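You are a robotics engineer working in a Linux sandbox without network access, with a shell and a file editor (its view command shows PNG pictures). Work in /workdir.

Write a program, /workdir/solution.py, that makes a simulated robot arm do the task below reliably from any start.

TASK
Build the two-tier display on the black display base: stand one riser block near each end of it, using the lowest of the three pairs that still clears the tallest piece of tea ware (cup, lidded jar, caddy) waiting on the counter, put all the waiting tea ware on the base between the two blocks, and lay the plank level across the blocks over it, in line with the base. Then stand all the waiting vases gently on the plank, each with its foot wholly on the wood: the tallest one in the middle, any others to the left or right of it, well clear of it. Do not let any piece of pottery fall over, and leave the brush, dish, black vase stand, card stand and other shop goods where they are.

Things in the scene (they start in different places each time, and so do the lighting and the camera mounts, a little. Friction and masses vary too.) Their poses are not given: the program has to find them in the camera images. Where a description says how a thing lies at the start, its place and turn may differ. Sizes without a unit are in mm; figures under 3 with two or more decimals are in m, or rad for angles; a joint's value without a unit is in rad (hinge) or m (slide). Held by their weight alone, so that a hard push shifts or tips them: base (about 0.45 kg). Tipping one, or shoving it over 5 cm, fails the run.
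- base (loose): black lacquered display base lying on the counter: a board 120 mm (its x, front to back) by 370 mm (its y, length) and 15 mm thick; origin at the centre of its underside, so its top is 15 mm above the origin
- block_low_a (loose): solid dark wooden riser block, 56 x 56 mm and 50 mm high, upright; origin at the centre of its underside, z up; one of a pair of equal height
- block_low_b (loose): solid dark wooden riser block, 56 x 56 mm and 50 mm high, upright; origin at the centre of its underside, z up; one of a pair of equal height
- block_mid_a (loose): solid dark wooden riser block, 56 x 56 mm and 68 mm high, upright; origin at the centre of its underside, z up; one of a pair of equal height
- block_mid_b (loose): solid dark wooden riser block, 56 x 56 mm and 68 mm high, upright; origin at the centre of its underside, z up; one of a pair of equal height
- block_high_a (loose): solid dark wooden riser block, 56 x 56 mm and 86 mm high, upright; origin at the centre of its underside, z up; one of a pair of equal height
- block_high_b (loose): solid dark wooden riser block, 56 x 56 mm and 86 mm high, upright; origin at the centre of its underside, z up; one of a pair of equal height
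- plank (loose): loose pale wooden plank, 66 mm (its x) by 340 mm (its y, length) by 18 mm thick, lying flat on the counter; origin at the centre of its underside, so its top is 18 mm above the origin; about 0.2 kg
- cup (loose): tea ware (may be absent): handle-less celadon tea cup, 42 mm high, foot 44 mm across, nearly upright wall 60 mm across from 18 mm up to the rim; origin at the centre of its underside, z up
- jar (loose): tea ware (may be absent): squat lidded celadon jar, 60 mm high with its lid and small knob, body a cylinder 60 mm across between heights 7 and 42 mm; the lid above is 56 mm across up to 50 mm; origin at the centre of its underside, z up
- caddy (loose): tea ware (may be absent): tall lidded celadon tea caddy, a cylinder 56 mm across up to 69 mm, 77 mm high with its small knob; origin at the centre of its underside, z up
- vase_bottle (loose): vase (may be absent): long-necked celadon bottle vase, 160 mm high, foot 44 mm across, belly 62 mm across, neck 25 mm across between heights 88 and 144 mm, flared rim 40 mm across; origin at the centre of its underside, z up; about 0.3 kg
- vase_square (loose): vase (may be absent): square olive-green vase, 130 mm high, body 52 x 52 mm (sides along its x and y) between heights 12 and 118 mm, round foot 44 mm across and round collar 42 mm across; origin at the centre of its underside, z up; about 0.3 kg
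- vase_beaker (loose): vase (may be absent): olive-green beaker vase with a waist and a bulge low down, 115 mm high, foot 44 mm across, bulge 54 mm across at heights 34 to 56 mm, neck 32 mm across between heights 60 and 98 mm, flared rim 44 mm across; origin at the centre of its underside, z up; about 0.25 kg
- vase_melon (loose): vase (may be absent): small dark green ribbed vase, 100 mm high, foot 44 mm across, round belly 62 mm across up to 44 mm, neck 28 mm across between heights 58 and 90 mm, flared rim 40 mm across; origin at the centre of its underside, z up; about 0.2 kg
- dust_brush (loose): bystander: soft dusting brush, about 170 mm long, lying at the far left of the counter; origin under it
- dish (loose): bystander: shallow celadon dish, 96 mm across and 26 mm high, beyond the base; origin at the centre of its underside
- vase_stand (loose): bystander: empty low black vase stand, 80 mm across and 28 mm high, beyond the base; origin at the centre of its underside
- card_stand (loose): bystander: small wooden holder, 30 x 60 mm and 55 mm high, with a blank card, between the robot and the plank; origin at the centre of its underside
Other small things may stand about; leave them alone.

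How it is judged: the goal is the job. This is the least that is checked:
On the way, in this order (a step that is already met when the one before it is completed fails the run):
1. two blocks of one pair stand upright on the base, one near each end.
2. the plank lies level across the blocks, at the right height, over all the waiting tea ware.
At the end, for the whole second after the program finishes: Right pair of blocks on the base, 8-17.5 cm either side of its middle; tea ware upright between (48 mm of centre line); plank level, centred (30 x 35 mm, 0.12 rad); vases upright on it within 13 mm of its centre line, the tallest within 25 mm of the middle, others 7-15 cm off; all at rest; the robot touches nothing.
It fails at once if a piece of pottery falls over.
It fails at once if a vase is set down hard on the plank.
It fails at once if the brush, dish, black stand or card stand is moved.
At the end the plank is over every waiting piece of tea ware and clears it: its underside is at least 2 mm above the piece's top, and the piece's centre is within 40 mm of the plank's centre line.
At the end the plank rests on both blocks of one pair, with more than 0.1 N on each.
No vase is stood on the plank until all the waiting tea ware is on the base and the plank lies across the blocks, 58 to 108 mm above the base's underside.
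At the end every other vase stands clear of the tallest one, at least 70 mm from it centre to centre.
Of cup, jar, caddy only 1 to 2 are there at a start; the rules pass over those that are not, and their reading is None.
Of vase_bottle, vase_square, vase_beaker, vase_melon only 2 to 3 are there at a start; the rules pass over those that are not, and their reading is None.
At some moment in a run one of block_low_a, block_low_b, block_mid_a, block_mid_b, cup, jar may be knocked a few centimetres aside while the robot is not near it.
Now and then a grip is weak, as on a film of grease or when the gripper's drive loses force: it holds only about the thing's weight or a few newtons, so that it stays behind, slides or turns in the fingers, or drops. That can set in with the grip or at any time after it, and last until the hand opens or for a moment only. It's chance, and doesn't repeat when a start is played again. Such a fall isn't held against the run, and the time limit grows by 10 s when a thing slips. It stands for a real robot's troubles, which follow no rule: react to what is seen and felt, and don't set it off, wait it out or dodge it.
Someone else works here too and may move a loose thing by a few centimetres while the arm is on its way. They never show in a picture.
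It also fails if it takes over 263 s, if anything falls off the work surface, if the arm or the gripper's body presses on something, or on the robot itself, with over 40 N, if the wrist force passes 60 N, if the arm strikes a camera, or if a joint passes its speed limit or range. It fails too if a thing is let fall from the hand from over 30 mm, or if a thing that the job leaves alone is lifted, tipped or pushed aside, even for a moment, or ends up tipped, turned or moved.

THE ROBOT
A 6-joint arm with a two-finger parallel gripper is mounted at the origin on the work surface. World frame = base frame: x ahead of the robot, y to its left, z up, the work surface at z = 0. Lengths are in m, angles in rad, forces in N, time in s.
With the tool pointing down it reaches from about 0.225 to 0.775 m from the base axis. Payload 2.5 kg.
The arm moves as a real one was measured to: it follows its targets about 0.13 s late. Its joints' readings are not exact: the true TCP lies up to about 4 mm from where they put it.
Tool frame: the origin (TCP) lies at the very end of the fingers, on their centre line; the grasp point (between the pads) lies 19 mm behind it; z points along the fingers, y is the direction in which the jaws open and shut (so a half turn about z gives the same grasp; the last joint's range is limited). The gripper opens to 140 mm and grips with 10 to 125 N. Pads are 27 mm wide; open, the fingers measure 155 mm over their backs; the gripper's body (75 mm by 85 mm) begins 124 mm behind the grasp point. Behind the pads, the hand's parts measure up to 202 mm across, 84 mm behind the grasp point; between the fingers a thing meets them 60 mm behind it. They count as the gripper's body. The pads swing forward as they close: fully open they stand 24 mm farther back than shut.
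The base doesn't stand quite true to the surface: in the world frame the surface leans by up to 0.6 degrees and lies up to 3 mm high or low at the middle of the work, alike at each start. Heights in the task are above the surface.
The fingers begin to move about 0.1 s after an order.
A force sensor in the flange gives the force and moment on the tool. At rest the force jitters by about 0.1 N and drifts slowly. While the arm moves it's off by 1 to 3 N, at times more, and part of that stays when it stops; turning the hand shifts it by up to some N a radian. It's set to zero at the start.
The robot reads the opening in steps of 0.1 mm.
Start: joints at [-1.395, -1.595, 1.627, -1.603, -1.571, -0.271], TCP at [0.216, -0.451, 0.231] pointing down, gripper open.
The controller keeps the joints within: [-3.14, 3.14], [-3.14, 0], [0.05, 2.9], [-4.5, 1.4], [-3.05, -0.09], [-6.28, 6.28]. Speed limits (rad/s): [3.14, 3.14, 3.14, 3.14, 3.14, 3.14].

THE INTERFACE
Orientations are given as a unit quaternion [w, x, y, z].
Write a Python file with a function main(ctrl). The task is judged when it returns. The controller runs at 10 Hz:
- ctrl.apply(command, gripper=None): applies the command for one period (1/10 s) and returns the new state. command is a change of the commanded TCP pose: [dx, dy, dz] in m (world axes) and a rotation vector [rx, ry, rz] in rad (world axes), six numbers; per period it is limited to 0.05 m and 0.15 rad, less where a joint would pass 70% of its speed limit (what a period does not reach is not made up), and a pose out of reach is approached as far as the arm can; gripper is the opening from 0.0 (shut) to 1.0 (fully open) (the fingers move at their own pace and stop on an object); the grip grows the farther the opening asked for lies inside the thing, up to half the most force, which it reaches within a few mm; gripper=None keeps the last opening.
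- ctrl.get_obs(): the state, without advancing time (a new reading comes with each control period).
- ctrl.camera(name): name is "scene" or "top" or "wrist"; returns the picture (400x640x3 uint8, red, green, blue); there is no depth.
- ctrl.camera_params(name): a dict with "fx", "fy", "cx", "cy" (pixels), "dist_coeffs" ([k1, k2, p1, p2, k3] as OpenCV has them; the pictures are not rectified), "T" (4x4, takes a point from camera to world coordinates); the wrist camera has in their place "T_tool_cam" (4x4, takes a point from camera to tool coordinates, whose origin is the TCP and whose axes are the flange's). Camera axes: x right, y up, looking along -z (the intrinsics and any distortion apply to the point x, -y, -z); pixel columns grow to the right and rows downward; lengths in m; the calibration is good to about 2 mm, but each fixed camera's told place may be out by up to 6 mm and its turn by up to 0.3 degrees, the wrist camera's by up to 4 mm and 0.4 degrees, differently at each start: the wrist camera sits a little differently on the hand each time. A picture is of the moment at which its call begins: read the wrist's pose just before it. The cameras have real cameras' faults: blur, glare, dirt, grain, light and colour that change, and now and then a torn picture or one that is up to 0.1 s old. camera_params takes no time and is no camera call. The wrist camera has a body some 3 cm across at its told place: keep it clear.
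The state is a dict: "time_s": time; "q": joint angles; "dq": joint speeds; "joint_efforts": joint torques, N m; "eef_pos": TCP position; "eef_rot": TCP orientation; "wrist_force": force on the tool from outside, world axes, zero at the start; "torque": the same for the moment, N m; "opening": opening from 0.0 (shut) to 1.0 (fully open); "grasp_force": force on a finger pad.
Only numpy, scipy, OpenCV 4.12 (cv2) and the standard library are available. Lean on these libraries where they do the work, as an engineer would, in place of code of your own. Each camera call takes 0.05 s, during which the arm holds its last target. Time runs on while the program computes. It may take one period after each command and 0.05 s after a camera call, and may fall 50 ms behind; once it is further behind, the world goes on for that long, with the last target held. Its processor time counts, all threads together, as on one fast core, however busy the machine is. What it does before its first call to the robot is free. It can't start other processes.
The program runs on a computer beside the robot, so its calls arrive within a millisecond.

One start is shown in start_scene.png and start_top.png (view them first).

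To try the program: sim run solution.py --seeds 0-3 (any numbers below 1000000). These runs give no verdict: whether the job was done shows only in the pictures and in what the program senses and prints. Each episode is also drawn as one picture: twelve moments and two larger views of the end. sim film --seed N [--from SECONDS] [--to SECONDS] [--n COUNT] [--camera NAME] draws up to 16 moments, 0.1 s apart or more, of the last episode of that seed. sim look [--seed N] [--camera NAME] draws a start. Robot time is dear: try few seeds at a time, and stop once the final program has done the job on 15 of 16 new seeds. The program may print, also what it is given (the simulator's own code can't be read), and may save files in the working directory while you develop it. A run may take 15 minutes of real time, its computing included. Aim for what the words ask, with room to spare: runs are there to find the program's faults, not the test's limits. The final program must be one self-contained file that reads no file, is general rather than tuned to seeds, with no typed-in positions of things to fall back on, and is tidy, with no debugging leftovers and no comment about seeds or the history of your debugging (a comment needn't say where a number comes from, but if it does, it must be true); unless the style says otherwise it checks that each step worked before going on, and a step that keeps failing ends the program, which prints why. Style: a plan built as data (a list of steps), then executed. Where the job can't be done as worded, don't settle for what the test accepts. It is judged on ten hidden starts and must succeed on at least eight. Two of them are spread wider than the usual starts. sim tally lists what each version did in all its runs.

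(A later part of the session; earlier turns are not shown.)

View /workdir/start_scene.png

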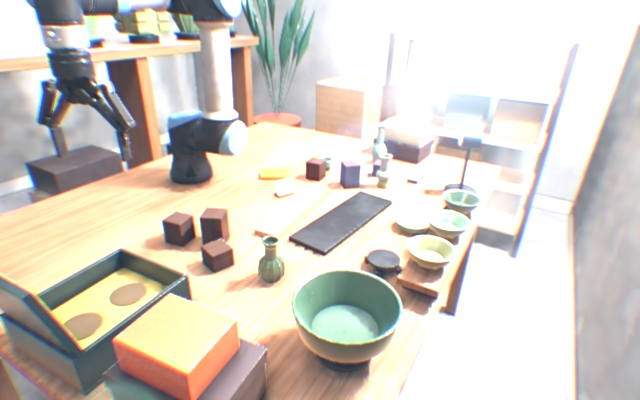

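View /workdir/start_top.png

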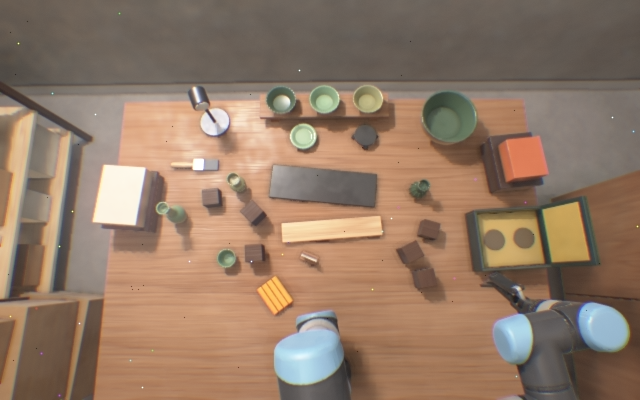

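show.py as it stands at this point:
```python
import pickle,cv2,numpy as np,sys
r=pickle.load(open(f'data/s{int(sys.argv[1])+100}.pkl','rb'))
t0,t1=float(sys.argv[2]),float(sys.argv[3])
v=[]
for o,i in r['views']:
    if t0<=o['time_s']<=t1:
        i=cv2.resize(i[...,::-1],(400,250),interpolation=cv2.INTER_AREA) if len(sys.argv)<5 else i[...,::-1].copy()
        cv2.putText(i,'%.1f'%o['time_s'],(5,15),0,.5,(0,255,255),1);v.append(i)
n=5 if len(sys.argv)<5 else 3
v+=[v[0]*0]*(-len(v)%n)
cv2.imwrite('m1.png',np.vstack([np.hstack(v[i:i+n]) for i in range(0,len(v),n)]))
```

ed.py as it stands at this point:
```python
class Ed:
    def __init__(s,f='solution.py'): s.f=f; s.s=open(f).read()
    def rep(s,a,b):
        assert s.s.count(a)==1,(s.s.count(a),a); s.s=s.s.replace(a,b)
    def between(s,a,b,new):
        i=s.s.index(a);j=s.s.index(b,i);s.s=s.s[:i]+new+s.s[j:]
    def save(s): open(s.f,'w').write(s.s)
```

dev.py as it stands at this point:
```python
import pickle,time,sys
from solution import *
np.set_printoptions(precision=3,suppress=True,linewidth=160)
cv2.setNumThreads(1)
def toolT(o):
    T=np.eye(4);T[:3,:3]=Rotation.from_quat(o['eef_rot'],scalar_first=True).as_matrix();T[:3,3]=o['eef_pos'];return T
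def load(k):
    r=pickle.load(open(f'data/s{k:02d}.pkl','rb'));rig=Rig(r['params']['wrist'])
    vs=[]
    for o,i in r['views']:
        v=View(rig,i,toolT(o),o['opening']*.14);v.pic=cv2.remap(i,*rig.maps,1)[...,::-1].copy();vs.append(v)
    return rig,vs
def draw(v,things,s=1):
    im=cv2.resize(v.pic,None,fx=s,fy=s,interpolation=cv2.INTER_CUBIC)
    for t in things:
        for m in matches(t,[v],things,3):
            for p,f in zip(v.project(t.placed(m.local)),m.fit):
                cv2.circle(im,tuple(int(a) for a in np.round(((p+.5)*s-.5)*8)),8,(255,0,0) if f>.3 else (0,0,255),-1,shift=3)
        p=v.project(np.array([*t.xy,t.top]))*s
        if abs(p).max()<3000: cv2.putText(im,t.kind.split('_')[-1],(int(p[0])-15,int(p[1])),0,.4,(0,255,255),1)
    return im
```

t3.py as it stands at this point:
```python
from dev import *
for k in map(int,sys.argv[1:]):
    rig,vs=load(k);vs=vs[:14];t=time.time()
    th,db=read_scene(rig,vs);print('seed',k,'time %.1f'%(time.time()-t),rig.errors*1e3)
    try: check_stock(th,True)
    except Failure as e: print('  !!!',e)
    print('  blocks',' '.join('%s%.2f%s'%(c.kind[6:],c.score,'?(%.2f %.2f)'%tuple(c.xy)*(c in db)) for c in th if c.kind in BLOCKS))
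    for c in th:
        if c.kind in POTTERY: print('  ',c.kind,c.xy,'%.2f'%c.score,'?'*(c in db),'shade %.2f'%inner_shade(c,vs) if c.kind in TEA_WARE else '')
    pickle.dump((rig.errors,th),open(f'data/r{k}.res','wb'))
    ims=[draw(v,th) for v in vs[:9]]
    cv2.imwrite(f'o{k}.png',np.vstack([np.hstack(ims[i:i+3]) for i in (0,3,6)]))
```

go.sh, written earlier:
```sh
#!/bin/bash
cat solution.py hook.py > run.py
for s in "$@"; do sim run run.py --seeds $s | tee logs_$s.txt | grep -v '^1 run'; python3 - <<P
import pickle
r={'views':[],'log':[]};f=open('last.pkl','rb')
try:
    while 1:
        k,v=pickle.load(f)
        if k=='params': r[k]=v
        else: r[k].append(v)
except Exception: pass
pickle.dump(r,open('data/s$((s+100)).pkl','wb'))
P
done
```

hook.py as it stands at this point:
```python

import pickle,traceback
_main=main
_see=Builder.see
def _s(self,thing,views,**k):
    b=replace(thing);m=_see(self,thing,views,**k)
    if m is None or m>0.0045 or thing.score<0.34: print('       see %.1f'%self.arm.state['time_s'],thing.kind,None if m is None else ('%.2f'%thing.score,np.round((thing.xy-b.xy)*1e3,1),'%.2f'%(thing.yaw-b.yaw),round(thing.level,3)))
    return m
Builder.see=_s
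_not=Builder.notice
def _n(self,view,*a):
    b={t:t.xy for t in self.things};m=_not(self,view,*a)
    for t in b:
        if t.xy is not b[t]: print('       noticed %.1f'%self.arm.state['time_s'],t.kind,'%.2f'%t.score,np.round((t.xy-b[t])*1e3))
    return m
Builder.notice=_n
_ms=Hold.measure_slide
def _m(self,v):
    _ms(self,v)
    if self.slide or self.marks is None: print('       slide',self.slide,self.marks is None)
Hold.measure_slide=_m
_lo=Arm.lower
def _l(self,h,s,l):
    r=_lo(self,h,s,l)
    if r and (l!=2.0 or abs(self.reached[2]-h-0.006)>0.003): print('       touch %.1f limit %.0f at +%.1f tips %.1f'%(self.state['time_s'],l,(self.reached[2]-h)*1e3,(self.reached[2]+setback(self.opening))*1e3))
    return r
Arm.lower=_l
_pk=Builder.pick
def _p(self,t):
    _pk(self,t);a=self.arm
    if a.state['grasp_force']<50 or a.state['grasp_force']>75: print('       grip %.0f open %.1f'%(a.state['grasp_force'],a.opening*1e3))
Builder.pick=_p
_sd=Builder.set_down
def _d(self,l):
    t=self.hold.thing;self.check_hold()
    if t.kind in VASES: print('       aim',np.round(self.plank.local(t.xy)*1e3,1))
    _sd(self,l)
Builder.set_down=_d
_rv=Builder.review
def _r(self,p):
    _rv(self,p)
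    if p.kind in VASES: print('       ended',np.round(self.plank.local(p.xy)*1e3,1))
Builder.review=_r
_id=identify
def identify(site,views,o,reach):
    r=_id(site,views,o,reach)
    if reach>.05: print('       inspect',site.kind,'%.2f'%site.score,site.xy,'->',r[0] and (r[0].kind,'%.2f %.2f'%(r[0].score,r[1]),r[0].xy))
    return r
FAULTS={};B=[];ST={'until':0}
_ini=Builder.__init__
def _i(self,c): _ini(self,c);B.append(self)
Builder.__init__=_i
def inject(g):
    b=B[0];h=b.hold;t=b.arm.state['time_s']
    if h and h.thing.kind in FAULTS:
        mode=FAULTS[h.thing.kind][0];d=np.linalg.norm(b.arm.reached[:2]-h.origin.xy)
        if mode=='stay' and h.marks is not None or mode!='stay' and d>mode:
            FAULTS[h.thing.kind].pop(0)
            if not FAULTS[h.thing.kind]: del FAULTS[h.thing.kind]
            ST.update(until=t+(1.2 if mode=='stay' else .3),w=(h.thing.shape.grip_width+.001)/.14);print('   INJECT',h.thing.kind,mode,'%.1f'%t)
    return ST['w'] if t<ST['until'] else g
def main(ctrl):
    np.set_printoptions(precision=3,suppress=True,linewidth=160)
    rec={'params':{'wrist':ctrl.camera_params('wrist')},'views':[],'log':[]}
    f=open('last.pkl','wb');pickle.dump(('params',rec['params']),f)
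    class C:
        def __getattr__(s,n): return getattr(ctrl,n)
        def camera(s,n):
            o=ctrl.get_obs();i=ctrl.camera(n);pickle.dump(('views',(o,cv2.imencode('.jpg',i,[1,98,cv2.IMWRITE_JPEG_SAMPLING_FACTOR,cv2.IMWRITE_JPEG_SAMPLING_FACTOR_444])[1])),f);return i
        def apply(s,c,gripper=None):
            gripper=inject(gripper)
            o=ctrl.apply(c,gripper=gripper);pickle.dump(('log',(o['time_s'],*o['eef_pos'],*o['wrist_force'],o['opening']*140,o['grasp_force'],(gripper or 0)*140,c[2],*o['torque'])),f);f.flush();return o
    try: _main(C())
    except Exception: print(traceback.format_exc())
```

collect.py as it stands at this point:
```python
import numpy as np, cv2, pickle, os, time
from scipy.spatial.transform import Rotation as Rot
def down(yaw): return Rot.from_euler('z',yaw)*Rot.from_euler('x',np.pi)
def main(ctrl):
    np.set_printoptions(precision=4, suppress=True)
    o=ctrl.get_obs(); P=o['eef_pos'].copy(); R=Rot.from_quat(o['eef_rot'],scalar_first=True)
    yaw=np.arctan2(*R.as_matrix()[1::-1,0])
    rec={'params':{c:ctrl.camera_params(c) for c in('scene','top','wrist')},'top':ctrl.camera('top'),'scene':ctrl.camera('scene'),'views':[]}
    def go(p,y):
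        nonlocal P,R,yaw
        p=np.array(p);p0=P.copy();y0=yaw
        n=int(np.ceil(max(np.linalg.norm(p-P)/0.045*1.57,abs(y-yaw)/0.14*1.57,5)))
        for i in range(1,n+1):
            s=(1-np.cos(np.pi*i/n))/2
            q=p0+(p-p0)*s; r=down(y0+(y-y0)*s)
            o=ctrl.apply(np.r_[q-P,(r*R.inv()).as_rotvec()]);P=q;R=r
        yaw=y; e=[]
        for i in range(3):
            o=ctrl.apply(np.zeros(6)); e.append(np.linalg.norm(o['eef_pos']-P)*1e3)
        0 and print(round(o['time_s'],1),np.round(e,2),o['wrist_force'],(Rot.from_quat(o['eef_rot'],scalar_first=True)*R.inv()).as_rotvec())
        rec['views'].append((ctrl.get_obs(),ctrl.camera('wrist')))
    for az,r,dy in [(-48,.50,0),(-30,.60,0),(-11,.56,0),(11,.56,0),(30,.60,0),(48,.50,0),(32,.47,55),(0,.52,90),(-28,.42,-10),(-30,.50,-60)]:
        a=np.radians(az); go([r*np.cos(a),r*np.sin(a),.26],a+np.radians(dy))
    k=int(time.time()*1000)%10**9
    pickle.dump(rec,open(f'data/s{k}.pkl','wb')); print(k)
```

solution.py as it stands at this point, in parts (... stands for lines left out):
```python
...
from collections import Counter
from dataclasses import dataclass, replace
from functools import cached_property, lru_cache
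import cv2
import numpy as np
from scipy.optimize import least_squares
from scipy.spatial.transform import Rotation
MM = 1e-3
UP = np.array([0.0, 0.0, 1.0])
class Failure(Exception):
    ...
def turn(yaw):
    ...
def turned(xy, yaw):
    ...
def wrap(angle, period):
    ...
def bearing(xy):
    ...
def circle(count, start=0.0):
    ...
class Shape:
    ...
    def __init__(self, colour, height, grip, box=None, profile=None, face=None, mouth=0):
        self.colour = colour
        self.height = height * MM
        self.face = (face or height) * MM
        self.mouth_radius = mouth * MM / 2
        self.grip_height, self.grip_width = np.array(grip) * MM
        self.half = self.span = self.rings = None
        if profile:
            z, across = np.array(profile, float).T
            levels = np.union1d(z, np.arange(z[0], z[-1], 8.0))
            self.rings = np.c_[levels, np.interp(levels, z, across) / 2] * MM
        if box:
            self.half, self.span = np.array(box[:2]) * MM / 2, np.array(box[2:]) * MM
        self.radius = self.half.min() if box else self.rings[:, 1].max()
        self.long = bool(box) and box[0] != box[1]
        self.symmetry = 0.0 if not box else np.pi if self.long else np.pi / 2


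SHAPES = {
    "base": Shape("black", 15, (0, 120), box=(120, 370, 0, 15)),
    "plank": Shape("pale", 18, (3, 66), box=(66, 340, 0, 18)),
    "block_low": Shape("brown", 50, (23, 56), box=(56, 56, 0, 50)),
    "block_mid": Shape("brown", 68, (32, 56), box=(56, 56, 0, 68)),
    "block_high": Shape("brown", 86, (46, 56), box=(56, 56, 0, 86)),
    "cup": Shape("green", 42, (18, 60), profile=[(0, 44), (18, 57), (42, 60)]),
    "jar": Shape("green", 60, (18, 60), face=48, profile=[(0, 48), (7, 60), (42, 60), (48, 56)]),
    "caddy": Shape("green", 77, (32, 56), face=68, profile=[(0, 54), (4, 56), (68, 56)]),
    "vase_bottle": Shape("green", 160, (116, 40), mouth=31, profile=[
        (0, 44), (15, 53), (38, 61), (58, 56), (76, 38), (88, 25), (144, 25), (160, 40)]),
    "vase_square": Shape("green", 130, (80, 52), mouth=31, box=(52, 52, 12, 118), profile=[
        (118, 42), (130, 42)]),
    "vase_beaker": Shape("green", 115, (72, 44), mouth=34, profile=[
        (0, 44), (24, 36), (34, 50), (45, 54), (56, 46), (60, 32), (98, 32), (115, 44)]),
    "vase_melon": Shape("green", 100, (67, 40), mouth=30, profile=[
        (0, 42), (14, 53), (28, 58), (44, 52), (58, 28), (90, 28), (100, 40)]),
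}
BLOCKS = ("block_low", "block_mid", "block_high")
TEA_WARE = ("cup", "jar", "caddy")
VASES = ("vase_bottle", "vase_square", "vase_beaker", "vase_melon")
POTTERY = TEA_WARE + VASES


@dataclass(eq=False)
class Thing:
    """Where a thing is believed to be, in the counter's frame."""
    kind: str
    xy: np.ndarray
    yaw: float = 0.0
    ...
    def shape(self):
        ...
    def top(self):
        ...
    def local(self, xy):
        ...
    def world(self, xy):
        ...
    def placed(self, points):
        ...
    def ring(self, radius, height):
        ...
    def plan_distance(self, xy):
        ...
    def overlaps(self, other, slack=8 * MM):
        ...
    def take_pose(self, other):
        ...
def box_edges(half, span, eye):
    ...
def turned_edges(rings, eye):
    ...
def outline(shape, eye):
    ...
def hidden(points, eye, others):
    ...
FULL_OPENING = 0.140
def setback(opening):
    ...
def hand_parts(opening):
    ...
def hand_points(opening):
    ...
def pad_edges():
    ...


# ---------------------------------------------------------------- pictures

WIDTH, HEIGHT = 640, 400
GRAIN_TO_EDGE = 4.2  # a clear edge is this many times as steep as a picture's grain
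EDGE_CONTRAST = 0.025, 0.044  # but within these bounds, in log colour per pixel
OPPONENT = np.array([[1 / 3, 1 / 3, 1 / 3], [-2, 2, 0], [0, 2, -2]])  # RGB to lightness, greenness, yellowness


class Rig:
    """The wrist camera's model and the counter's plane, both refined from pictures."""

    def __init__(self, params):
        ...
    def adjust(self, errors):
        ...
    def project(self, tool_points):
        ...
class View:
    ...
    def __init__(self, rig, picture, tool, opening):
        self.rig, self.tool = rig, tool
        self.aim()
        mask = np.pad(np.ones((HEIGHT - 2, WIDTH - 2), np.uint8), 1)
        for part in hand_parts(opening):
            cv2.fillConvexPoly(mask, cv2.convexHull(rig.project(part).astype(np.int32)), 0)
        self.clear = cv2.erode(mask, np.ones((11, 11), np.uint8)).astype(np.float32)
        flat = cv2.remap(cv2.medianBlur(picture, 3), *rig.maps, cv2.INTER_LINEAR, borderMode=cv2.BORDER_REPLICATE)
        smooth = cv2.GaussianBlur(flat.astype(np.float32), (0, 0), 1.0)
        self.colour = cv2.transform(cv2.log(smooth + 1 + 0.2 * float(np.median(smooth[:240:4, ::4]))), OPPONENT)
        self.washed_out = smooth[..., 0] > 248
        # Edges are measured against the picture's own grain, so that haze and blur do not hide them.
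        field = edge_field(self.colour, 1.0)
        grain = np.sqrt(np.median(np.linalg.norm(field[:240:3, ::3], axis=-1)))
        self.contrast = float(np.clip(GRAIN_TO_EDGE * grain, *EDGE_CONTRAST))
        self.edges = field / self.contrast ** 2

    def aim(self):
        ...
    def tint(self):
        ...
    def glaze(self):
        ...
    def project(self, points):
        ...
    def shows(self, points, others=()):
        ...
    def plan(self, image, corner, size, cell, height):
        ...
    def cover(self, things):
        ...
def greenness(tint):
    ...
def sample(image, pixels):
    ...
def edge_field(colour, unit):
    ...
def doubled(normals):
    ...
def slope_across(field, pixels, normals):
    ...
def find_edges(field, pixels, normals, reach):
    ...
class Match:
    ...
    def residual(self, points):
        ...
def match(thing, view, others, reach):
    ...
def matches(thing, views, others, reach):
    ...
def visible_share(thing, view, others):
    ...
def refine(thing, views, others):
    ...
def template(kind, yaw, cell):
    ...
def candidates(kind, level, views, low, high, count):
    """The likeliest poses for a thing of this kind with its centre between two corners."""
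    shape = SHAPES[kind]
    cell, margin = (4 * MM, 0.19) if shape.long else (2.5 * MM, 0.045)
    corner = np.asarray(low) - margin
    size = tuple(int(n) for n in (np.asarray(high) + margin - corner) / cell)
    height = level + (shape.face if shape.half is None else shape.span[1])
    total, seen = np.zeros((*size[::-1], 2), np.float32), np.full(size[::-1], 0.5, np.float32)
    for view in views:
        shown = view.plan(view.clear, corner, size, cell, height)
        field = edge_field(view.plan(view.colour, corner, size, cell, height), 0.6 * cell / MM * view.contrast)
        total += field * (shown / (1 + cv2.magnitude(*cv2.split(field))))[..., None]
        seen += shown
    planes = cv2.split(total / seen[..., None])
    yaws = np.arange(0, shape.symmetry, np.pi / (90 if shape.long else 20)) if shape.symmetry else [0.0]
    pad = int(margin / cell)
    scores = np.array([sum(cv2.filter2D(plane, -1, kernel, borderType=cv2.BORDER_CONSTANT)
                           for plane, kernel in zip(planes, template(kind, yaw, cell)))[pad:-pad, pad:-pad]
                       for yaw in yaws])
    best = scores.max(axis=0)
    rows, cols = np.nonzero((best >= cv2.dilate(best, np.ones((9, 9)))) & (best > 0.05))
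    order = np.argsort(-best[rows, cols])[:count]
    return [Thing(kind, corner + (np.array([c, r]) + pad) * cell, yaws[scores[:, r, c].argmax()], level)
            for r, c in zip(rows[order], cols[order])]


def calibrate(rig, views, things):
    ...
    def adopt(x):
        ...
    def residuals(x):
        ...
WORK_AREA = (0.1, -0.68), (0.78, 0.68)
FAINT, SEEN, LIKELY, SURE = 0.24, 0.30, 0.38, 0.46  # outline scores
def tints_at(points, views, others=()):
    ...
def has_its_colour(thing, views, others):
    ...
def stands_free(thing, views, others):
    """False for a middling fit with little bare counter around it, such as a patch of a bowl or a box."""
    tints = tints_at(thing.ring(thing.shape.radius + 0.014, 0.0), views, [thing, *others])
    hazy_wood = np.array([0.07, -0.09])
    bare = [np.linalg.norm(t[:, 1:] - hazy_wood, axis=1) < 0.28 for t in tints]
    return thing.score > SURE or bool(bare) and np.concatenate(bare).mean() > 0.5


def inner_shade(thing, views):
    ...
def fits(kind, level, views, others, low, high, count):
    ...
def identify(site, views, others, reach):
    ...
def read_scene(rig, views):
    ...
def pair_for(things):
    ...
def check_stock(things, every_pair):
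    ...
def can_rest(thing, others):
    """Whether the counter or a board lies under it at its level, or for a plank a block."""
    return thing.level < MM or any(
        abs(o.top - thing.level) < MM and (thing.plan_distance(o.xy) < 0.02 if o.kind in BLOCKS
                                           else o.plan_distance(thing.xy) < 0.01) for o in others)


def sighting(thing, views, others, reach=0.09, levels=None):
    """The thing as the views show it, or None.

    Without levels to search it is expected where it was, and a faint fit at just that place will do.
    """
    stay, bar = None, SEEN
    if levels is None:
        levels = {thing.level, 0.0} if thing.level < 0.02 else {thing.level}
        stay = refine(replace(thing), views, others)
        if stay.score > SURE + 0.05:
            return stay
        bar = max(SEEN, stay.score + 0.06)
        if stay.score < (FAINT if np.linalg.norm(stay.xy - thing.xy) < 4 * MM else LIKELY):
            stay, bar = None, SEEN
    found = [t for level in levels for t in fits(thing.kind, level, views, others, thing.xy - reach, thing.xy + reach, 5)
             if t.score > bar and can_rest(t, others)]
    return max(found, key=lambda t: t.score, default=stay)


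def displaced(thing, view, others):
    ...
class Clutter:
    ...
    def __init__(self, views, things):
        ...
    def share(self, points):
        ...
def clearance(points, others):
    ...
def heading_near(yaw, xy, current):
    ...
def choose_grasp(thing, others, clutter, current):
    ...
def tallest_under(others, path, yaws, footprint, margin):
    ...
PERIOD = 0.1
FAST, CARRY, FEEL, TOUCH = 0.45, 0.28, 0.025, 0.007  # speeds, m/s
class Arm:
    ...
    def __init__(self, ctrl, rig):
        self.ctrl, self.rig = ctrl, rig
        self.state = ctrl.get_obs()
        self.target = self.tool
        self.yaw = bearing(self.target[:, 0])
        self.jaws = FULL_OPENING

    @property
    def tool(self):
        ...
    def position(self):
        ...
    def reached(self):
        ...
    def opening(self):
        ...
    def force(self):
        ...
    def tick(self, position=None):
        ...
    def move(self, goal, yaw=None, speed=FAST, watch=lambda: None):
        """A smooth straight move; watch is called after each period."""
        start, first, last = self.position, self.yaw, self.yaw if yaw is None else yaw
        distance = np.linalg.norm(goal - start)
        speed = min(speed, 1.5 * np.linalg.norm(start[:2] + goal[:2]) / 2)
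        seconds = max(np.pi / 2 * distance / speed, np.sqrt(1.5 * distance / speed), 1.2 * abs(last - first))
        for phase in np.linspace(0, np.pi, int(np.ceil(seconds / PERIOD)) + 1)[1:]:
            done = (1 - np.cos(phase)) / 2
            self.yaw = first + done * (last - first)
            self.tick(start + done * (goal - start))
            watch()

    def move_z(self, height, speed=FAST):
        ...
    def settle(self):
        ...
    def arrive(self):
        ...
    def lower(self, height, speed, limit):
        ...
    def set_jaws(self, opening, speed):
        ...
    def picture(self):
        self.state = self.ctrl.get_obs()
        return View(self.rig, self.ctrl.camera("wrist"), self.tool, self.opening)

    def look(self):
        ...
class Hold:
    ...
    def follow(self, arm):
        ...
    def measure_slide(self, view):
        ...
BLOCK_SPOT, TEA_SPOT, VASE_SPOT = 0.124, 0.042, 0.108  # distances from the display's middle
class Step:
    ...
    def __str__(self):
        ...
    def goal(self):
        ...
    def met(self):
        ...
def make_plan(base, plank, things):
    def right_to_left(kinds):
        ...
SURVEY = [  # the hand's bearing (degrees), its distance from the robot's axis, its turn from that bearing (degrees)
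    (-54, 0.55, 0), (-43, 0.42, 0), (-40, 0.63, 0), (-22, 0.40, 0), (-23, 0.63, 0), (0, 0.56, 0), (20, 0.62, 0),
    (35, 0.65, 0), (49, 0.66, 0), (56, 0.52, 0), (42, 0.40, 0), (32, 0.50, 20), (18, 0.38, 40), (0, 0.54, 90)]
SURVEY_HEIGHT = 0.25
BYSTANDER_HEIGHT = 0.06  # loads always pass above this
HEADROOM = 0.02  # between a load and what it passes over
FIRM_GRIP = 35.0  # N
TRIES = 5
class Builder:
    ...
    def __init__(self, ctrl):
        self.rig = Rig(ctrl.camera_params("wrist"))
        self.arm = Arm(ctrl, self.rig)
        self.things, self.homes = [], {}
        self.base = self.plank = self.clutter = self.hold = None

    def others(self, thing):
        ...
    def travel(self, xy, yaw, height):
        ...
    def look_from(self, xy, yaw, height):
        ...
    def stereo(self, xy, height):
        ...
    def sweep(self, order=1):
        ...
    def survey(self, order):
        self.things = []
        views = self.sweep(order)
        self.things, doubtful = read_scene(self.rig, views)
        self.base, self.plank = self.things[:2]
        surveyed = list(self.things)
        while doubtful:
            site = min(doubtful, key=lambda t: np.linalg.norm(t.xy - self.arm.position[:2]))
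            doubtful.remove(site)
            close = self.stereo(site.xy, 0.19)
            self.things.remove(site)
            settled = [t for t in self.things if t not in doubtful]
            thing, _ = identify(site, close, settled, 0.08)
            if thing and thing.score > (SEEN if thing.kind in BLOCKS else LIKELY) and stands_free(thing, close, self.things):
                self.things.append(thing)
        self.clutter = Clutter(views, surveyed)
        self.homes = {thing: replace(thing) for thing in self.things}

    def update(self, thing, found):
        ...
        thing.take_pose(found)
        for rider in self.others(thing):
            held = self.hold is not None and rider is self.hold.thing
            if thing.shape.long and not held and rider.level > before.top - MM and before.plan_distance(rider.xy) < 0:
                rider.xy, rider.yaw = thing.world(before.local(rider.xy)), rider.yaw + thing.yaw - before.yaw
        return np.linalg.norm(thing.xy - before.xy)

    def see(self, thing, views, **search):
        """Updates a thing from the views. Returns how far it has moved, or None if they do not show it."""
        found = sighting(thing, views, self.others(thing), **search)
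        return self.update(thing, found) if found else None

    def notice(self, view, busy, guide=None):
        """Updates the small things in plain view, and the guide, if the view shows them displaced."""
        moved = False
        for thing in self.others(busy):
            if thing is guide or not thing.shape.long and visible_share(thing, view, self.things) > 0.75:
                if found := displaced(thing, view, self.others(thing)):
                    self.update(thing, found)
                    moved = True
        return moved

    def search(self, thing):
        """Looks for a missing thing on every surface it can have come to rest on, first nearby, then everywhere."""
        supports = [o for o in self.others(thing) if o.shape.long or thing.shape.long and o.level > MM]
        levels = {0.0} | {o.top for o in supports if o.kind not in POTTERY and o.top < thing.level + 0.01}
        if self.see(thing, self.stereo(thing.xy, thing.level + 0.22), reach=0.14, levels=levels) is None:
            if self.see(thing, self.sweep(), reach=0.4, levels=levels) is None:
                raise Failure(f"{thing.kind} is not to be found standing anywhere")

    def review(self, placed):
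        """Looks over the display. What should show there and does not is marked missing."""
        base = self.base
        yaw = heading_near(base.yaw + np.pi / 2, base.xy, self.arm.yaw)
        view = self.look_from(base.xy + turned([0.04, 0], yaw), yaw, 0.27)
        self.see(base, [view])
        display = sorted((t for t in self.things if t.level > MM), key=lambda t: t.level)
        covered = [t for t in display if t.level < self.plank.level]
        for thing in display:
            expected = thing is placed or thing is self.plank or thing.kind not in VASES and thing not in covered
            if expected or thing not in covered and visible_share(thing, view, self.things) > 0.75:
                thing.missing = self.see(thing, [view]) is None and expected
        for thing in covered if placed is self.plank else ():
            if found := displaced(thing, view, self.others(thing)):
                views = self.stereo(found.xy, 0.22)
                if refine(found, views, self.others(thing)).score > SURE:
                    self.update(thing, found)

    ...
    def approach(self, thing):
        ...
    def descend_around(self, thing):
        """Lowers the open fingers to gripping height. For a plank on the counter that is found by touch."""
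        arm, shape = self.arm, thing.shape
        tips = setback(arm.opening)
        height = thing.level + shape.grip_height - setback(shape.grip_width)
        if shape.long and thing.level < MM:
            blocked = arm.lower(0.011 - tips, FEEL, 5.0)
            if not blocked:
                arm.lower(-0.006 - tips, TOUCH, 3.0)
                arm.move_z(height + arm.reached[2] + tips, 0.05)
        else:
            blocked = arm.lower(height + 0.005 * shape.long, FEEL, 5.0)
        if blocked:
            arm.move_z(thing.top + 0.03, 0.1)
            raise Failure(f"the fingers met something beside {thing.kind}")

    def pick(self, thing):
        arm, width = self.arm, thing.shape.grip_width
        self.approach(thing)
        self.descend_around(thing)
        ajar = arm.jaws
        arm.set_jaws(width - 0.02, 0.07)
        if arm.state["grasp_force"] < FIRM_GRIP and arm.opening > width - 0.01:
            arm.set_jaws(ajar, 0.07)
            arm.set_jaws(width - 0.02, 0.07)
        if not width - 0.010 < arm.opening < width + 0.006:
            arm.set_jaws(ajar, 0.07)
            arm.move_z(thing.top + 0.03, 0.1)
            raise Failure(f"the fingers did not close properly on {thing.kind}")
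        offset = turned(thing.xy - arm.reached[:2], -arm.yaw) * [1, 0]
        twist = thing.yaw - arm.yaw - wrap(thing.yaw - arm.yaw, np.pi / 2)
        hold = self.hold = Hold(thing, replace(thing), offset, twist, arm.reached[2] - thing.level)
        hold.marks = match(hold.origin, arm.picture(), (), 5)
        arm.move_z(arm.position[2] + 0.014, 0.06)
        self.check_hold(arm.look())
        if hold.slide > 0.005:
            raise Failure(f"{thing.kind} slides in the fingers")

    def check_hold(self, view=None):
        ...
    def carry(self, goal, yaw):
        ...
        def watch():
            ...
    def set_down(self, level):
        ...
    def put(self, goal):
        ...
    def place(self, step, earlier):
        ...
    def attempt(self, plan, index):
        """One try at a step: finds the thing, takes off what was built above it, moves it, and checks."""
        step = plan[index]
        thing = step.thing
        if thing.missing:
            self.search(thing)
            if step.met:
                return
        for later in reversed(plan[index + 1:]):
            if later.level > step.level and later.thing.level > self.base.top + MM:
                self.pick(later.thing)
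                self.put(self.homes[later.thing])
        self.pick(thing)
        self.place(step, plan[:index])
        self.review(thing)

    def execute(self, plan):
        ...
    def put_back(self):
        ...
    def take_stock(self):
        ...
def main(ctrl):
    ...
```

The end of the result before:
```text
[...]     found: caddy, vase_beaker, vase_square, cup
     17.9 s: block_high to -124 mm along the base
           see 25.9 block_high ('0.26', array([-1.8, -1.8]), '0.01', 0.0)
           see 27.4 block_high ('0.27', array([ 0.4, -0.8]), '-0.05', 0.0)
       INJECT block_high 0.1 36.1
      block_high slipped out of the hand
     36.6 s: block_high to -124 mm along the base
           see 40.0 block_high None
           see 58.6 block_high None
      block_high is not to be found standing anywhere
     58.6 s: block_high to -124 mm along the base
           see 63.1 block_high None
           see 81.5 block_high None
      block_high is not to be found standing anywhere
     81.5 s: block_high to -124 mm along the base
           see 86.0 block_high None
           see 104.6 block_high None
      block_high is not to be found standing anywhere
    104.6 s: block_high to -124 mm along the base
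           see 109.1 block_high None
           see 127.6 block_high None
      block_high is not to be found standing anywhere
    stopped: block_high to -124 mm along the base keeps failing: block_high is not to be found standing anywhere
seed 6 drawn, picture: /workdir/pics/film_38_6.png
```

```bash
cd /workdir; python3 show.py 16 88 91 big; cp m1.png a.png; python3 show.py 16 169 173 big; cp m1.png b.png; python3 show.py 6 37 41 big; python3 -c "
import cv2,numpy as np
cv2.imwrite('m1.png',np.vstack([cv2.imread(f) for f in ('a.png','b.png','m1.png')]))"
```

View /workdir/m1.png

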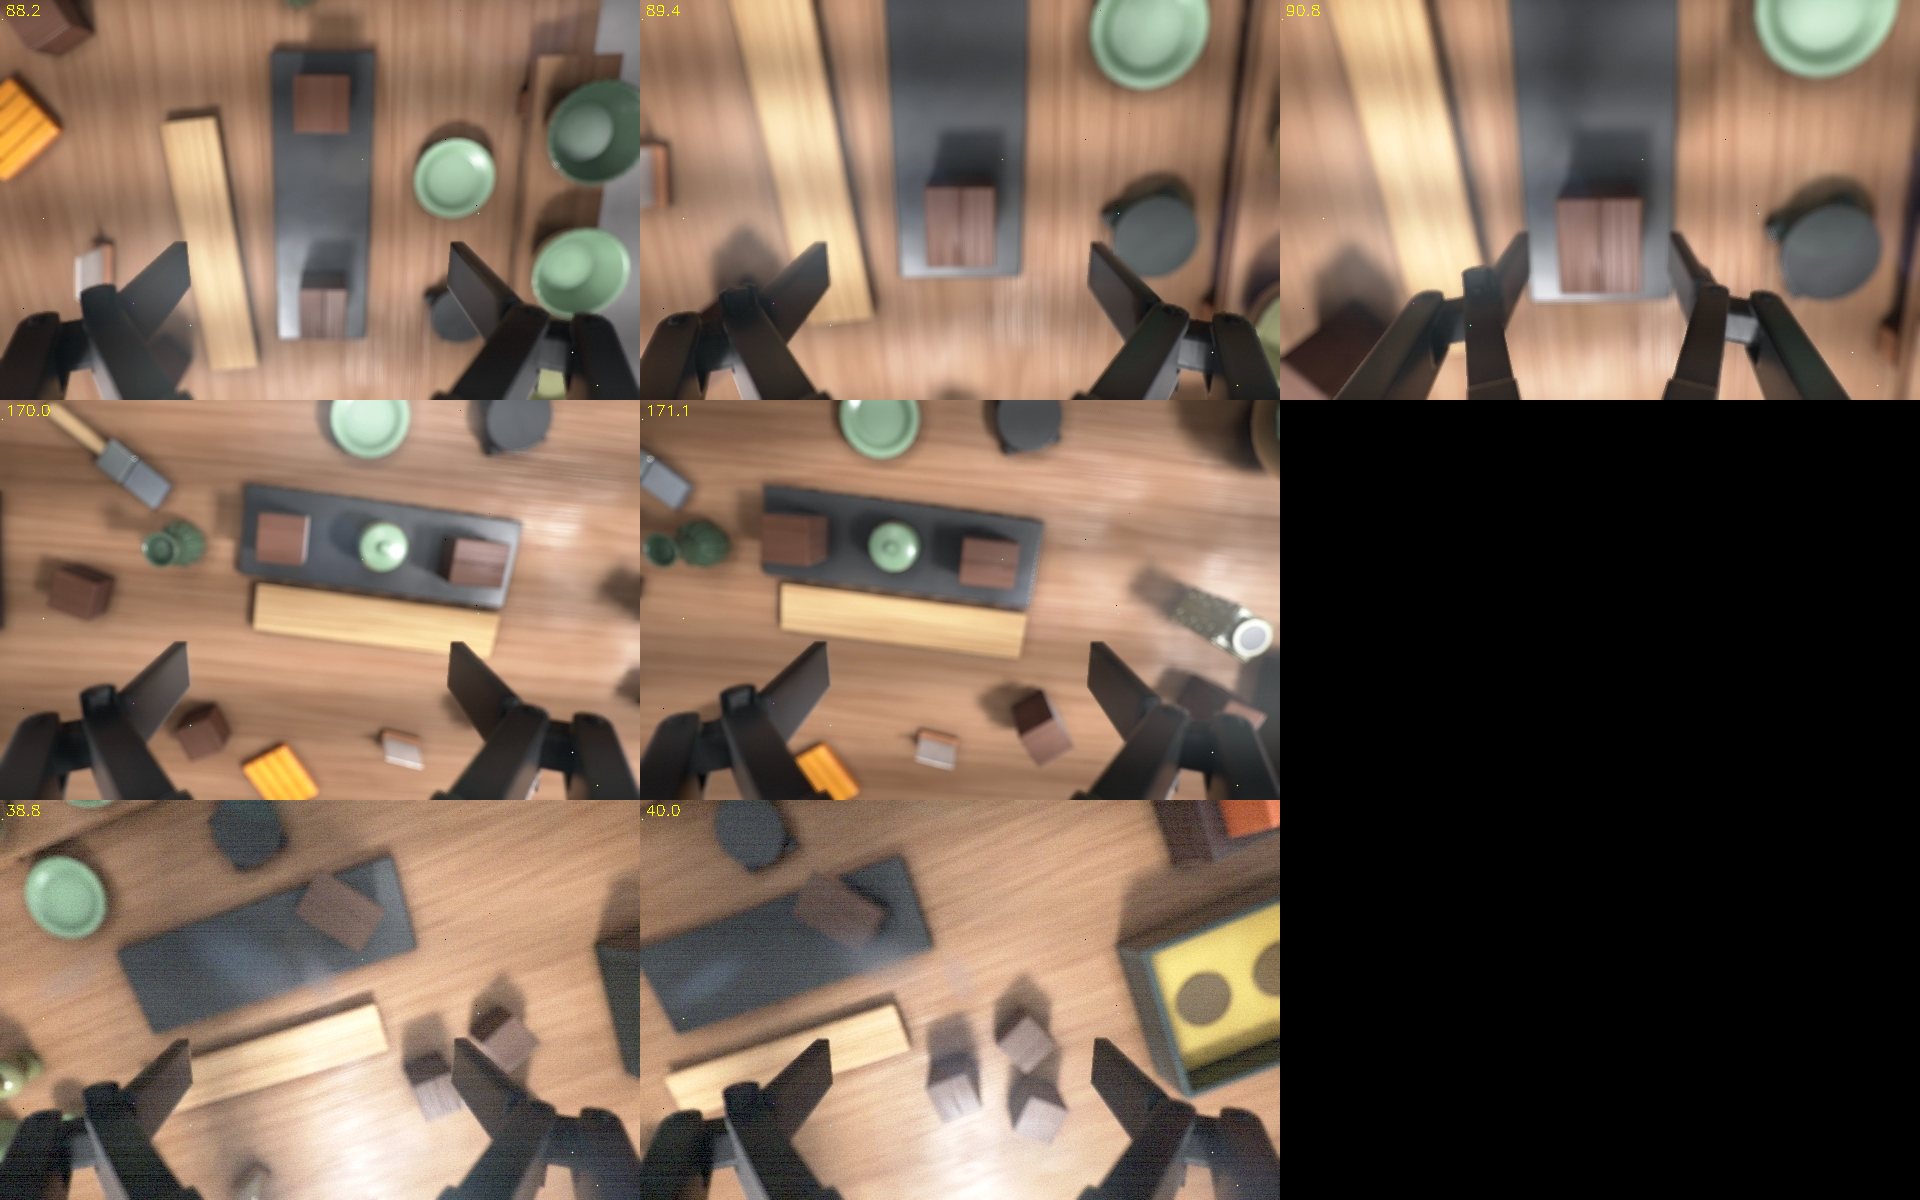

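```bash
cd /workdir; python3 - <<'E'
from ed import Ed
e=Ed()
e.rep("""        self.long = bool(box) and box[0] != box[1]
        self.symmetry = 0.0 if not box else np.pi if self.long else np.pi / 2
""","""        self.long = bool(box) and box[1] > 200
        self.symmetry = 0.0 if not box else np.pi / 2 if box[0] == box[1] else np.pi
""")
e.rep("""POTTERY = TEA_WARE + VASES
""","""POTTERY = TEA_WARE + VASES
SHAPES |= {f"{kind}_lying": Shape("brown", 56, (0, 56), box=(SHAPES[kind].height / MM, 56, 0, 56)) for kind in BLOCKS}
""")
e.rep("np.pi / (90 if shape.long else 20)","np.pi / (90 if shape.long else 20)")
e.rep("    tints = tints_at(thing.ring(thing.shape.radius + 0.014, 0.0), views, [thing, *others])\n","""    ground = np.vstack([thing.ring(thing.shape.radius + gap, 0.0) for gap in (0.014, 0.026)])
    tints = tints_at(ground, views, [thing, *others])
""")
e.between("        if self.see(thing, self.stereo(thing.xy, thing.level","    def review(",'''        for reach, look in ((0.14, lambda: self.stereo(thing.xy, max(levels) + 0.22)), (0.4, self.sweep)):
            views = look()
            found = sighting(thing, views, self.others(thing), reach, levels)
            if thing.kind in BLOCKS:
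                lying = sighting(replace(thing, kind=f"{thing.kind}_lying"), views, self.others(thing), reach, levels)
                if lying and lying.score > max(LIKELY, found.score + 0.08 if found else 0):
                    raise Failure(f"{thing.kind} lies on its side")
            if found:
                return self.update(thing, found)
        raise Failure(f"{thing.kind} is not to be found standing anywhere")

''')
e.rep("""    def see(self, thing, views, **search):""","""    def see(self, thing, views):""")
e.rep("self.others(thing), **search)","self.others(thing))")
e.rep("""                arm.move_z(height + arm.reached[2] + tips, 0.05)
""","""                arm.move_z(height + arm.reached[2] + tips, 0.05)
            elif self.base.plan_distance(thing.xy) < shape.radius + 0.025:
                # A finger stands on the base, too near the plank: it pushes the plank away for the next try.
                away = turned([np.sign(self.base.local(thing.xy)[0]) * 0.04, 0], self.base.yaw)
                arm.move(arm.position + [*away, 0.5 * MM], speed=0.04)
""")
e.save()
e=Ed('hook.py')
e.rep("def _d(self,l):\n","""OFF=[]
def _d(self,l):
    if OFF and self.hold.thing.kind in BLOCKS:
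        d=OFF.pop(0);t=self.hold.thing;xy=t.xy.copy();self.arm.move(self.arm.position+[*turned(d,self.base.yaw),0],speed=.1);print('   MISPLACE',d)
        _sd(self,l);t.xy=xy;return
""")
e.save()
E
FAULTS="{'plank':[0.05]});OFF.extend([(-.066,.01),(0,0),(.02,.068)]" ./go.sh 16;  FAULTS="{'block_high':[0.1]}" ./go.sh 6
```

```text
seed 16: ran (143.82 s, 11.67 s of it while the program computed)
  peaks (forces smoothed over 0.04 s; joint_speed as a share of its limit): {'wrist_N': 8.72, 'joint_speed': 0.41}; upsets: ['block_low_a was moved 20 mm at 10.2 s']
  printed:
           inspect jar 0.34 [ 0.417 -0.554] -> ('jar', '0.27 0.01', array([ 0.418, -0.555]))
    found: jar, vase_melon, vase_square
     28.0 s: block_mid to -124 mm along the base
       MISPLACE (-0.066, 0.01)
           see 46.2 block_mid None
     46.2 s: block_mid to -124 mm along the base
      block_mid is not to be found standing anywhere
     68.8 s: block_mid to -124 mm along the base
      block_mid is not to be found standing anywhere
     92.9 s: block_mid to -124 mm along the base
      block_mid is not to be found standing anywhere
    117.2 s: block_mid to -124 mm along the base
      block_mid is not to be found standing anywhere
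    stopped: block_mid to -124 mm along the base keeps failing: block_mid is not to be found standing anywhere
seed 16 drawn, picture: /workdir/pics/film_39_16.png
seed 6: ran (44.63 s, 6.68 s of it while the program computed)
  peaks (forces smoothed over 0.04 s; joint_speed as a share of its limit): {'wrist_N': 3.9, 'joint_speed': 0.47}; upsets: ['block_low_a knocked at 19.1 s']
  printed:
    found: caddy, vase_beaker, vase_square, cup
     17.9 s: block_high to -124 mm along the base
           see 25.6 block_high ('0.26', array([-2.2, -2.6]), '-0.02', 0.0)
           see 27.2 block_high ('0.26', array([ 0.3, -0.2]), '0.01', 0.0)
       INJECT block_high 0.1 34.4
      block_high slipped out of the hand
     34.9 s: block_high to -124 mm along the base
      block_high lies on its side
     38.2 s: block_high to -124 mm along the base
      block_high lies on its side
     39.8 s: block_high to -124 mm along the base
      block_high lies on its side
     41.4 s: block_high to -124 mm along the base
      block_high lies on its side
    stopped: block_high to -124 mm along the base keeps failing: block_high lies on its side
seed 6 drawn, picture: /workdir/pics/film_40_6.png
```

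```bash
cd /workdir; python3 show.py 16 46 50 big; python3 -c "
import cv2,numpy as np
a=cv2.imread('m1.png');b=cv2.imread('pics/film_39_16.png')[675:]
cv2.imwrite('m1.png',np.vstack([a,np.pad(b,((0,0),(0,720),(0,0)))]))"
```

View /workdir/m1.png

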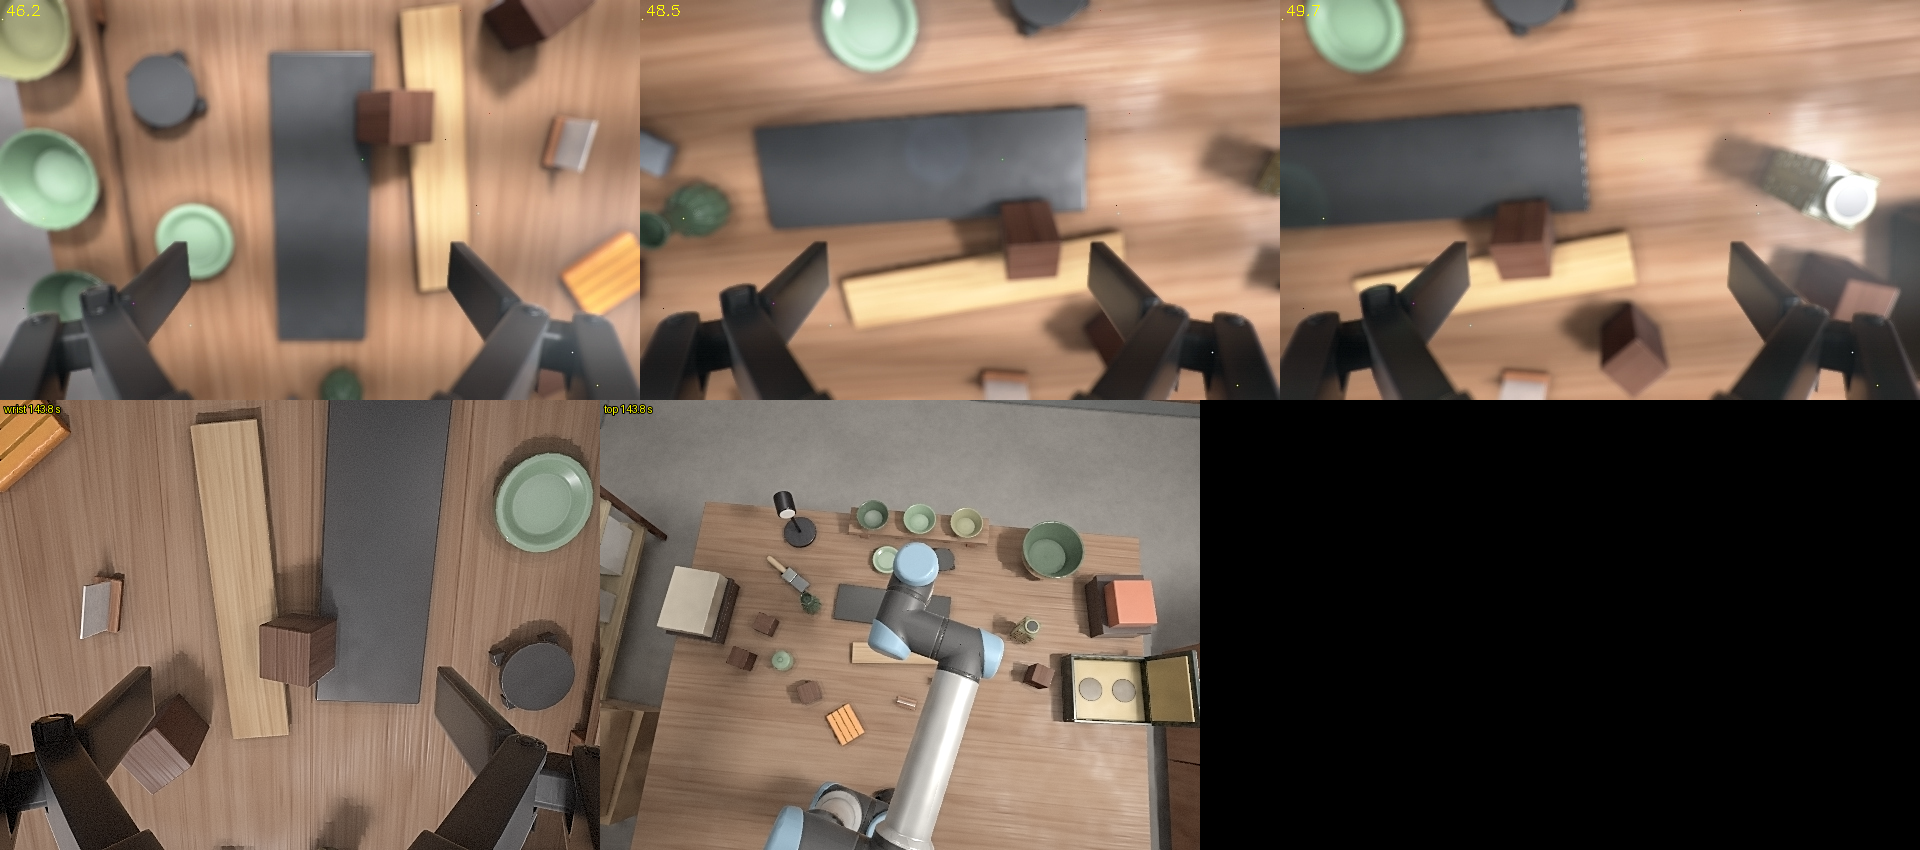

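```bash
cd /workdir; FAULTS="{'plank':[0.05],'vase_square':['stay']});OFF.extend([(-.05,.02),(0,0),(.02,.05)]" ./go.sh 16
```

```text
seed 16: ran (216.62 s, 7.33 s of it while the program computed)
  peaks (forces smoothed over 0.04 s; joint_speed as a share of its limit): {'wrist_N': 24.31, 'joint_speed': 0.54}; upsets: ['block_low_a was moved 20 mm at 10.2 s']
  printed:
           inspect jar 0.34 [ 0.417 -0.554] -> ('jar', '0.29 0.04', array([ 0.418, -0.556]))
    found: jar, vase_melon, vase_square
     27.9 s: block_mid to -124 mm along the base
       MISPLACE (-0.05, 0.02)
           see 45.9 block_mid ('0.46', array([-51. ,  20.8]), '-0.01', 0.015)
     45.9 s: block_mid to -124 mm along the base
       MISPLACE (0, 0)
     60.8 s: block_mid to +124 mm along the base
       MISPLACE (0.02, 0.05)
           see 80.0 block_mid ('0.49', array([20.6, 51.7]), '-0.05', 0.015)
     80.0 s: block_mid to +124 mm along the base
     95.5 s: jar to +0 mm along the base
    114.7 s: plank to +0 mm along the base
           touch 121.3 limit 3 at +11.3 tips 5.3
       INJECT plank 0.05 126.6
      plank slipped out of the hand
    127.3 s: plank to +0 mm along the base
           noticed 134.2 jar 0.62 [16.  0.]
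           touch 138.1 limit 5 at +9.1 tips 20.1
      the fingers met something beside plank
    140.5 s: jar to +0 mm along the base
    156.4 s: plank to +0 mm along the base
           see 157.5 plank ('0.69', array([-34.8,   1.1]), '-0.00', 0.0)
           touch 163.7 limit 3 at +11.2 tips 5.2
    173.1 s: vase_square to +0 mm along the plank
       INJECT vase_square stay 180.7
           slide 0.014 False
      vase_square slides in the fingers
           aim [ -34.1 -418.4]
           touch 182.4 limit 2 at +19.1 tips 94.3
    183.8 s: vase_square to +0 mm along the plank
           aim [-0.2 -0. ]
           ended [-0.5 -0.7]
    200.0 s: vase_melon to +108 mm along the plank
           aim [ -0.1 108. ]
           ended [ -0.  109.5]
    the display is built
seed 16 drawn, picture: /workdir/pics/film_41_16.png
```

```bash
cd /workdir; python3 - <<'E'
from ed import Ed
e=Ed()
e.rep("""        if stay.score > SURE + 0.05:
            return stay
        bar = max(SEEN, stay.score + 0.06)
        if stay.score < (FAINT if np.linalg.norm(stay.xy - thing.xy) < 4 * MM else LIKELY):
            stay, bar = None, SEEN
""","""        if stay.score > SURE + 0.05 and not thing.shape.long:
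            return stay
        if stay.score > (FAINT if np.linalg.norm(stay.xy - thing.xy) < 4 * MM else LIKELY):
            bar = max(SEEN, stay.score + 0.06)
        else:
            stay = None
""")
e.rep("""    return max(found, key=lambda t: t.score, default=stay)
""","""    best = max(found, key=lambda t: t.score, default=stay)
    if best and best.shape.long and not shows_an_end(best, views, others):
        best.xy = best.world([0, best.local(thing.xy)[1]])
    return best
""")
e.rep('''def sighting(''','''def shows_an_end(board, views, others):
    """Without an end in sight a board's place along its length cannot be told."""
    ends = np.mgrid[-0.8:0.8:5j, -1:1:2j].reshape(2, -1).T * board.shape.half
    points = board.placed(np.c_[ends, np.full(len(ends), board.shape.height)])
    return sum(view.shows(points, others).sum() for view in views) >= 3


def sighting(''')
e.rep("""            self.search(thing)
            if step.met:
                return
""","""            self.search(thing)
        elif thing.level > MM:
            self.review(thing)
        if step.met:
            return
""")
e.rep("        self.homes = {thing: replace(thing) for thing in self.things}\n","")
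e.rep("""        hold.marks = match(""","""        if thing.level < MM:
            self.homes[thing] = hold.origin
        hold.marks = match(""")
e.rep("""        if hold.slide > 0.005:
""","""        if hold.slide > 0.005 and thing not in self.regripped:
            self.regripped.add(thing)
""")
e.rep("        self.things, self.homes = [], {}\n","""        self.things = []
        self.homes = {}  # where each thing last stood on the counter
        self.regripped = set()  # things put back once for sliding in the fingers
""")
e.rep("arm.lower(0.011 - tips","arm.lower(0.013 - tips")
e.rep("""        seconds = max(np.pi / 2 * distance / speed, np.sqrt(1.5 * distance / speed), 1.2 * abs(last - first))
""","""        wrist_turn = last - first - wrap(bearing(goal) - bearing(start), 2 * np.pi)
        seconds = max(np.pi / 2 * distance / speed, np.sqrt(1.5 * distance / speed),
                      1.2 * abs(last - first), 0.85 * abs(wrist_turn))
""")
e.rep("""        self.state = self.ctrl.get_obs()
        return View(self.rig, self.ctrl.camera("wrist"), self.tool, self.opening)
""",'''        """A view from the arm at rest. Once the pictures have proved grainy, each is the mean of three."""
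        self.state = self.ctrl.get_obs()
        frames = [self.ctrl.camera("wrist") for _ in range(3 if self.grainy else 1)]
        view = View(self.rig, np.mean(frames, axis=0).round().astype(np.uint8), self.tool, self.opening)
        self.grainy |= view.grain > GRAINY
        return view
''')
e.rep("""        self.jaws = FULL_OPENING

    @property""","""        self.jaws = FULL_OPENING
        self.grainy = False

    @property""")
e.rep("        grain = np.sqrt","        self.grain = np.sqrt");e.rep("GRAIN_TO_EDGE * grain","GRAIN_TO_EDGE * self.grain")
e.rep("OPPONENT =","GRAINY = 0.0135  # grain above which frames are averaged\nOPPONENT =")
e.save()
E
cat > t8.py <<'E'
from dev import *
import glob
for k in (100,101,102,103,105,106,107,108,111,112,113,114,115,116,117):
    r=pickle.load(open(f'data/s{k}.pkl','rb'));rig=Rig(r['params']['wrist'])
    g=[View(rig,i,toolT(o),o['opening']*.14).grain for o,i in r['views'][:30]];print(k,np.percentile(g,[0,50,100]).round(4)*1e3)
E
python3 t8.py; sed -i 's/vs=vs\[:14\]/vs=vs[:13 if k in (101,104,107,111) else 14]/' t3.py; OMP_NUM_THREADS=1 python3 t3.py 100 101 102 103 104 105 107 108 111 112 113 114 115 116 117 | grep -E "seed|\?|!!!" | cut -c1-150
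```

```text
100 [ 6.5  8.4 10. ]
101 [ 7.  10.6 12.8]
102 [7.  7.9 9. ]
103 [ 8.  10.1 12.9]
105 [ 9.8 11.6 15.1]
106 [10.5 13.7 17.3]
107 [ 7.7  8.6 10.3]
108 [ 6.9  8.8 10.8]
111 [ 8.2  9.9 11.3]
112 [ 9.7 11.3 14.1]
113 [ 7.5  9.2 11.2]
114 [ 8.6 10.5 12.2]
115 [ 6.7  8.7 11.9]
116 [ 7.8  9.  10.7]
117 [ 7.9 10.1 13.2]
seed 100 time 5.4 [ 2.716 -1.034  4.18  -5.073 -0.504  2.301 -4.451  1.089 -2.648]
   vase_beaker [0.46  0.525] 0.37 ? 
seed 101 time 5.1 [ 1.791  3.287  2.642 -1.467  3.117  3.036 -3.872  1.015  1.756]
seed 102 time 5.6 [ 3.584 -0.211  1.792  0.803  0.012 -2.76  -2.158  6.342 -0.1  ]
seed 103 time 6.1 [ 0.459 -0.124  4.377 -3.252  0.205 -0.265 -3.461  5.24   2.057]
seed 104 time 5.3 [-0.291  0.338 -0.681 -2.109  1.575  3.673 -3.744 -1.054  0.504]
seed 105 time 5.8 [-2.81  -0.816  1.173 -1.578  2.297 -1.632 -3.399  5.023  0.595]
seed 107 time 6.3 [ 0.47   1.54   2.802  0.132  3.831  4.173 -2.556 -0.892  1.234]
  blocks low0.62 mid0.54 high0.52?(0.39 0.23) mid0.48 low0.44 high0.38?(0.31 -0.32)
seed 108 time 5.8 [ 1.361  1.901  2.675  2.572  2.067 -3.48  -2.667  4.851  3.641]
seed 111 time 5.2 [ 4.513 -0.819  0.529  2.808 -1.911 -0.142 -2.977  2.152  0.891]
seed 112 time 5.5 [-0.149 -0.608  4.179 -5.995 -0.295 -1.831 -3.051  1.812  3.74 ]
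seed 113 time 5.5 [ 1.692 -1.246  4.334  3.074 -5.399 -1.131 -2.696 -0.558  1.095]
seed 114 time 5.6 [ 3.042 -0.906  3.268 -4.626 -3.606  1.125 -2.627  4.526  2.504]
seed 115 time 5.7 [-0.663  4.54   4.544  0.751  5.977 -0.606 -5.367  1.93   7.869]
seed 116 time 5.8 [ 3.038  1.39   4.464  1.42  -0.778 -0.986 -3.133  0.525  1.793]
seed 117 time 5.8 [-1.208  1.148  4.979  0.803 -1.203 -2.44  -3.023  1.235  2.84 ]
```

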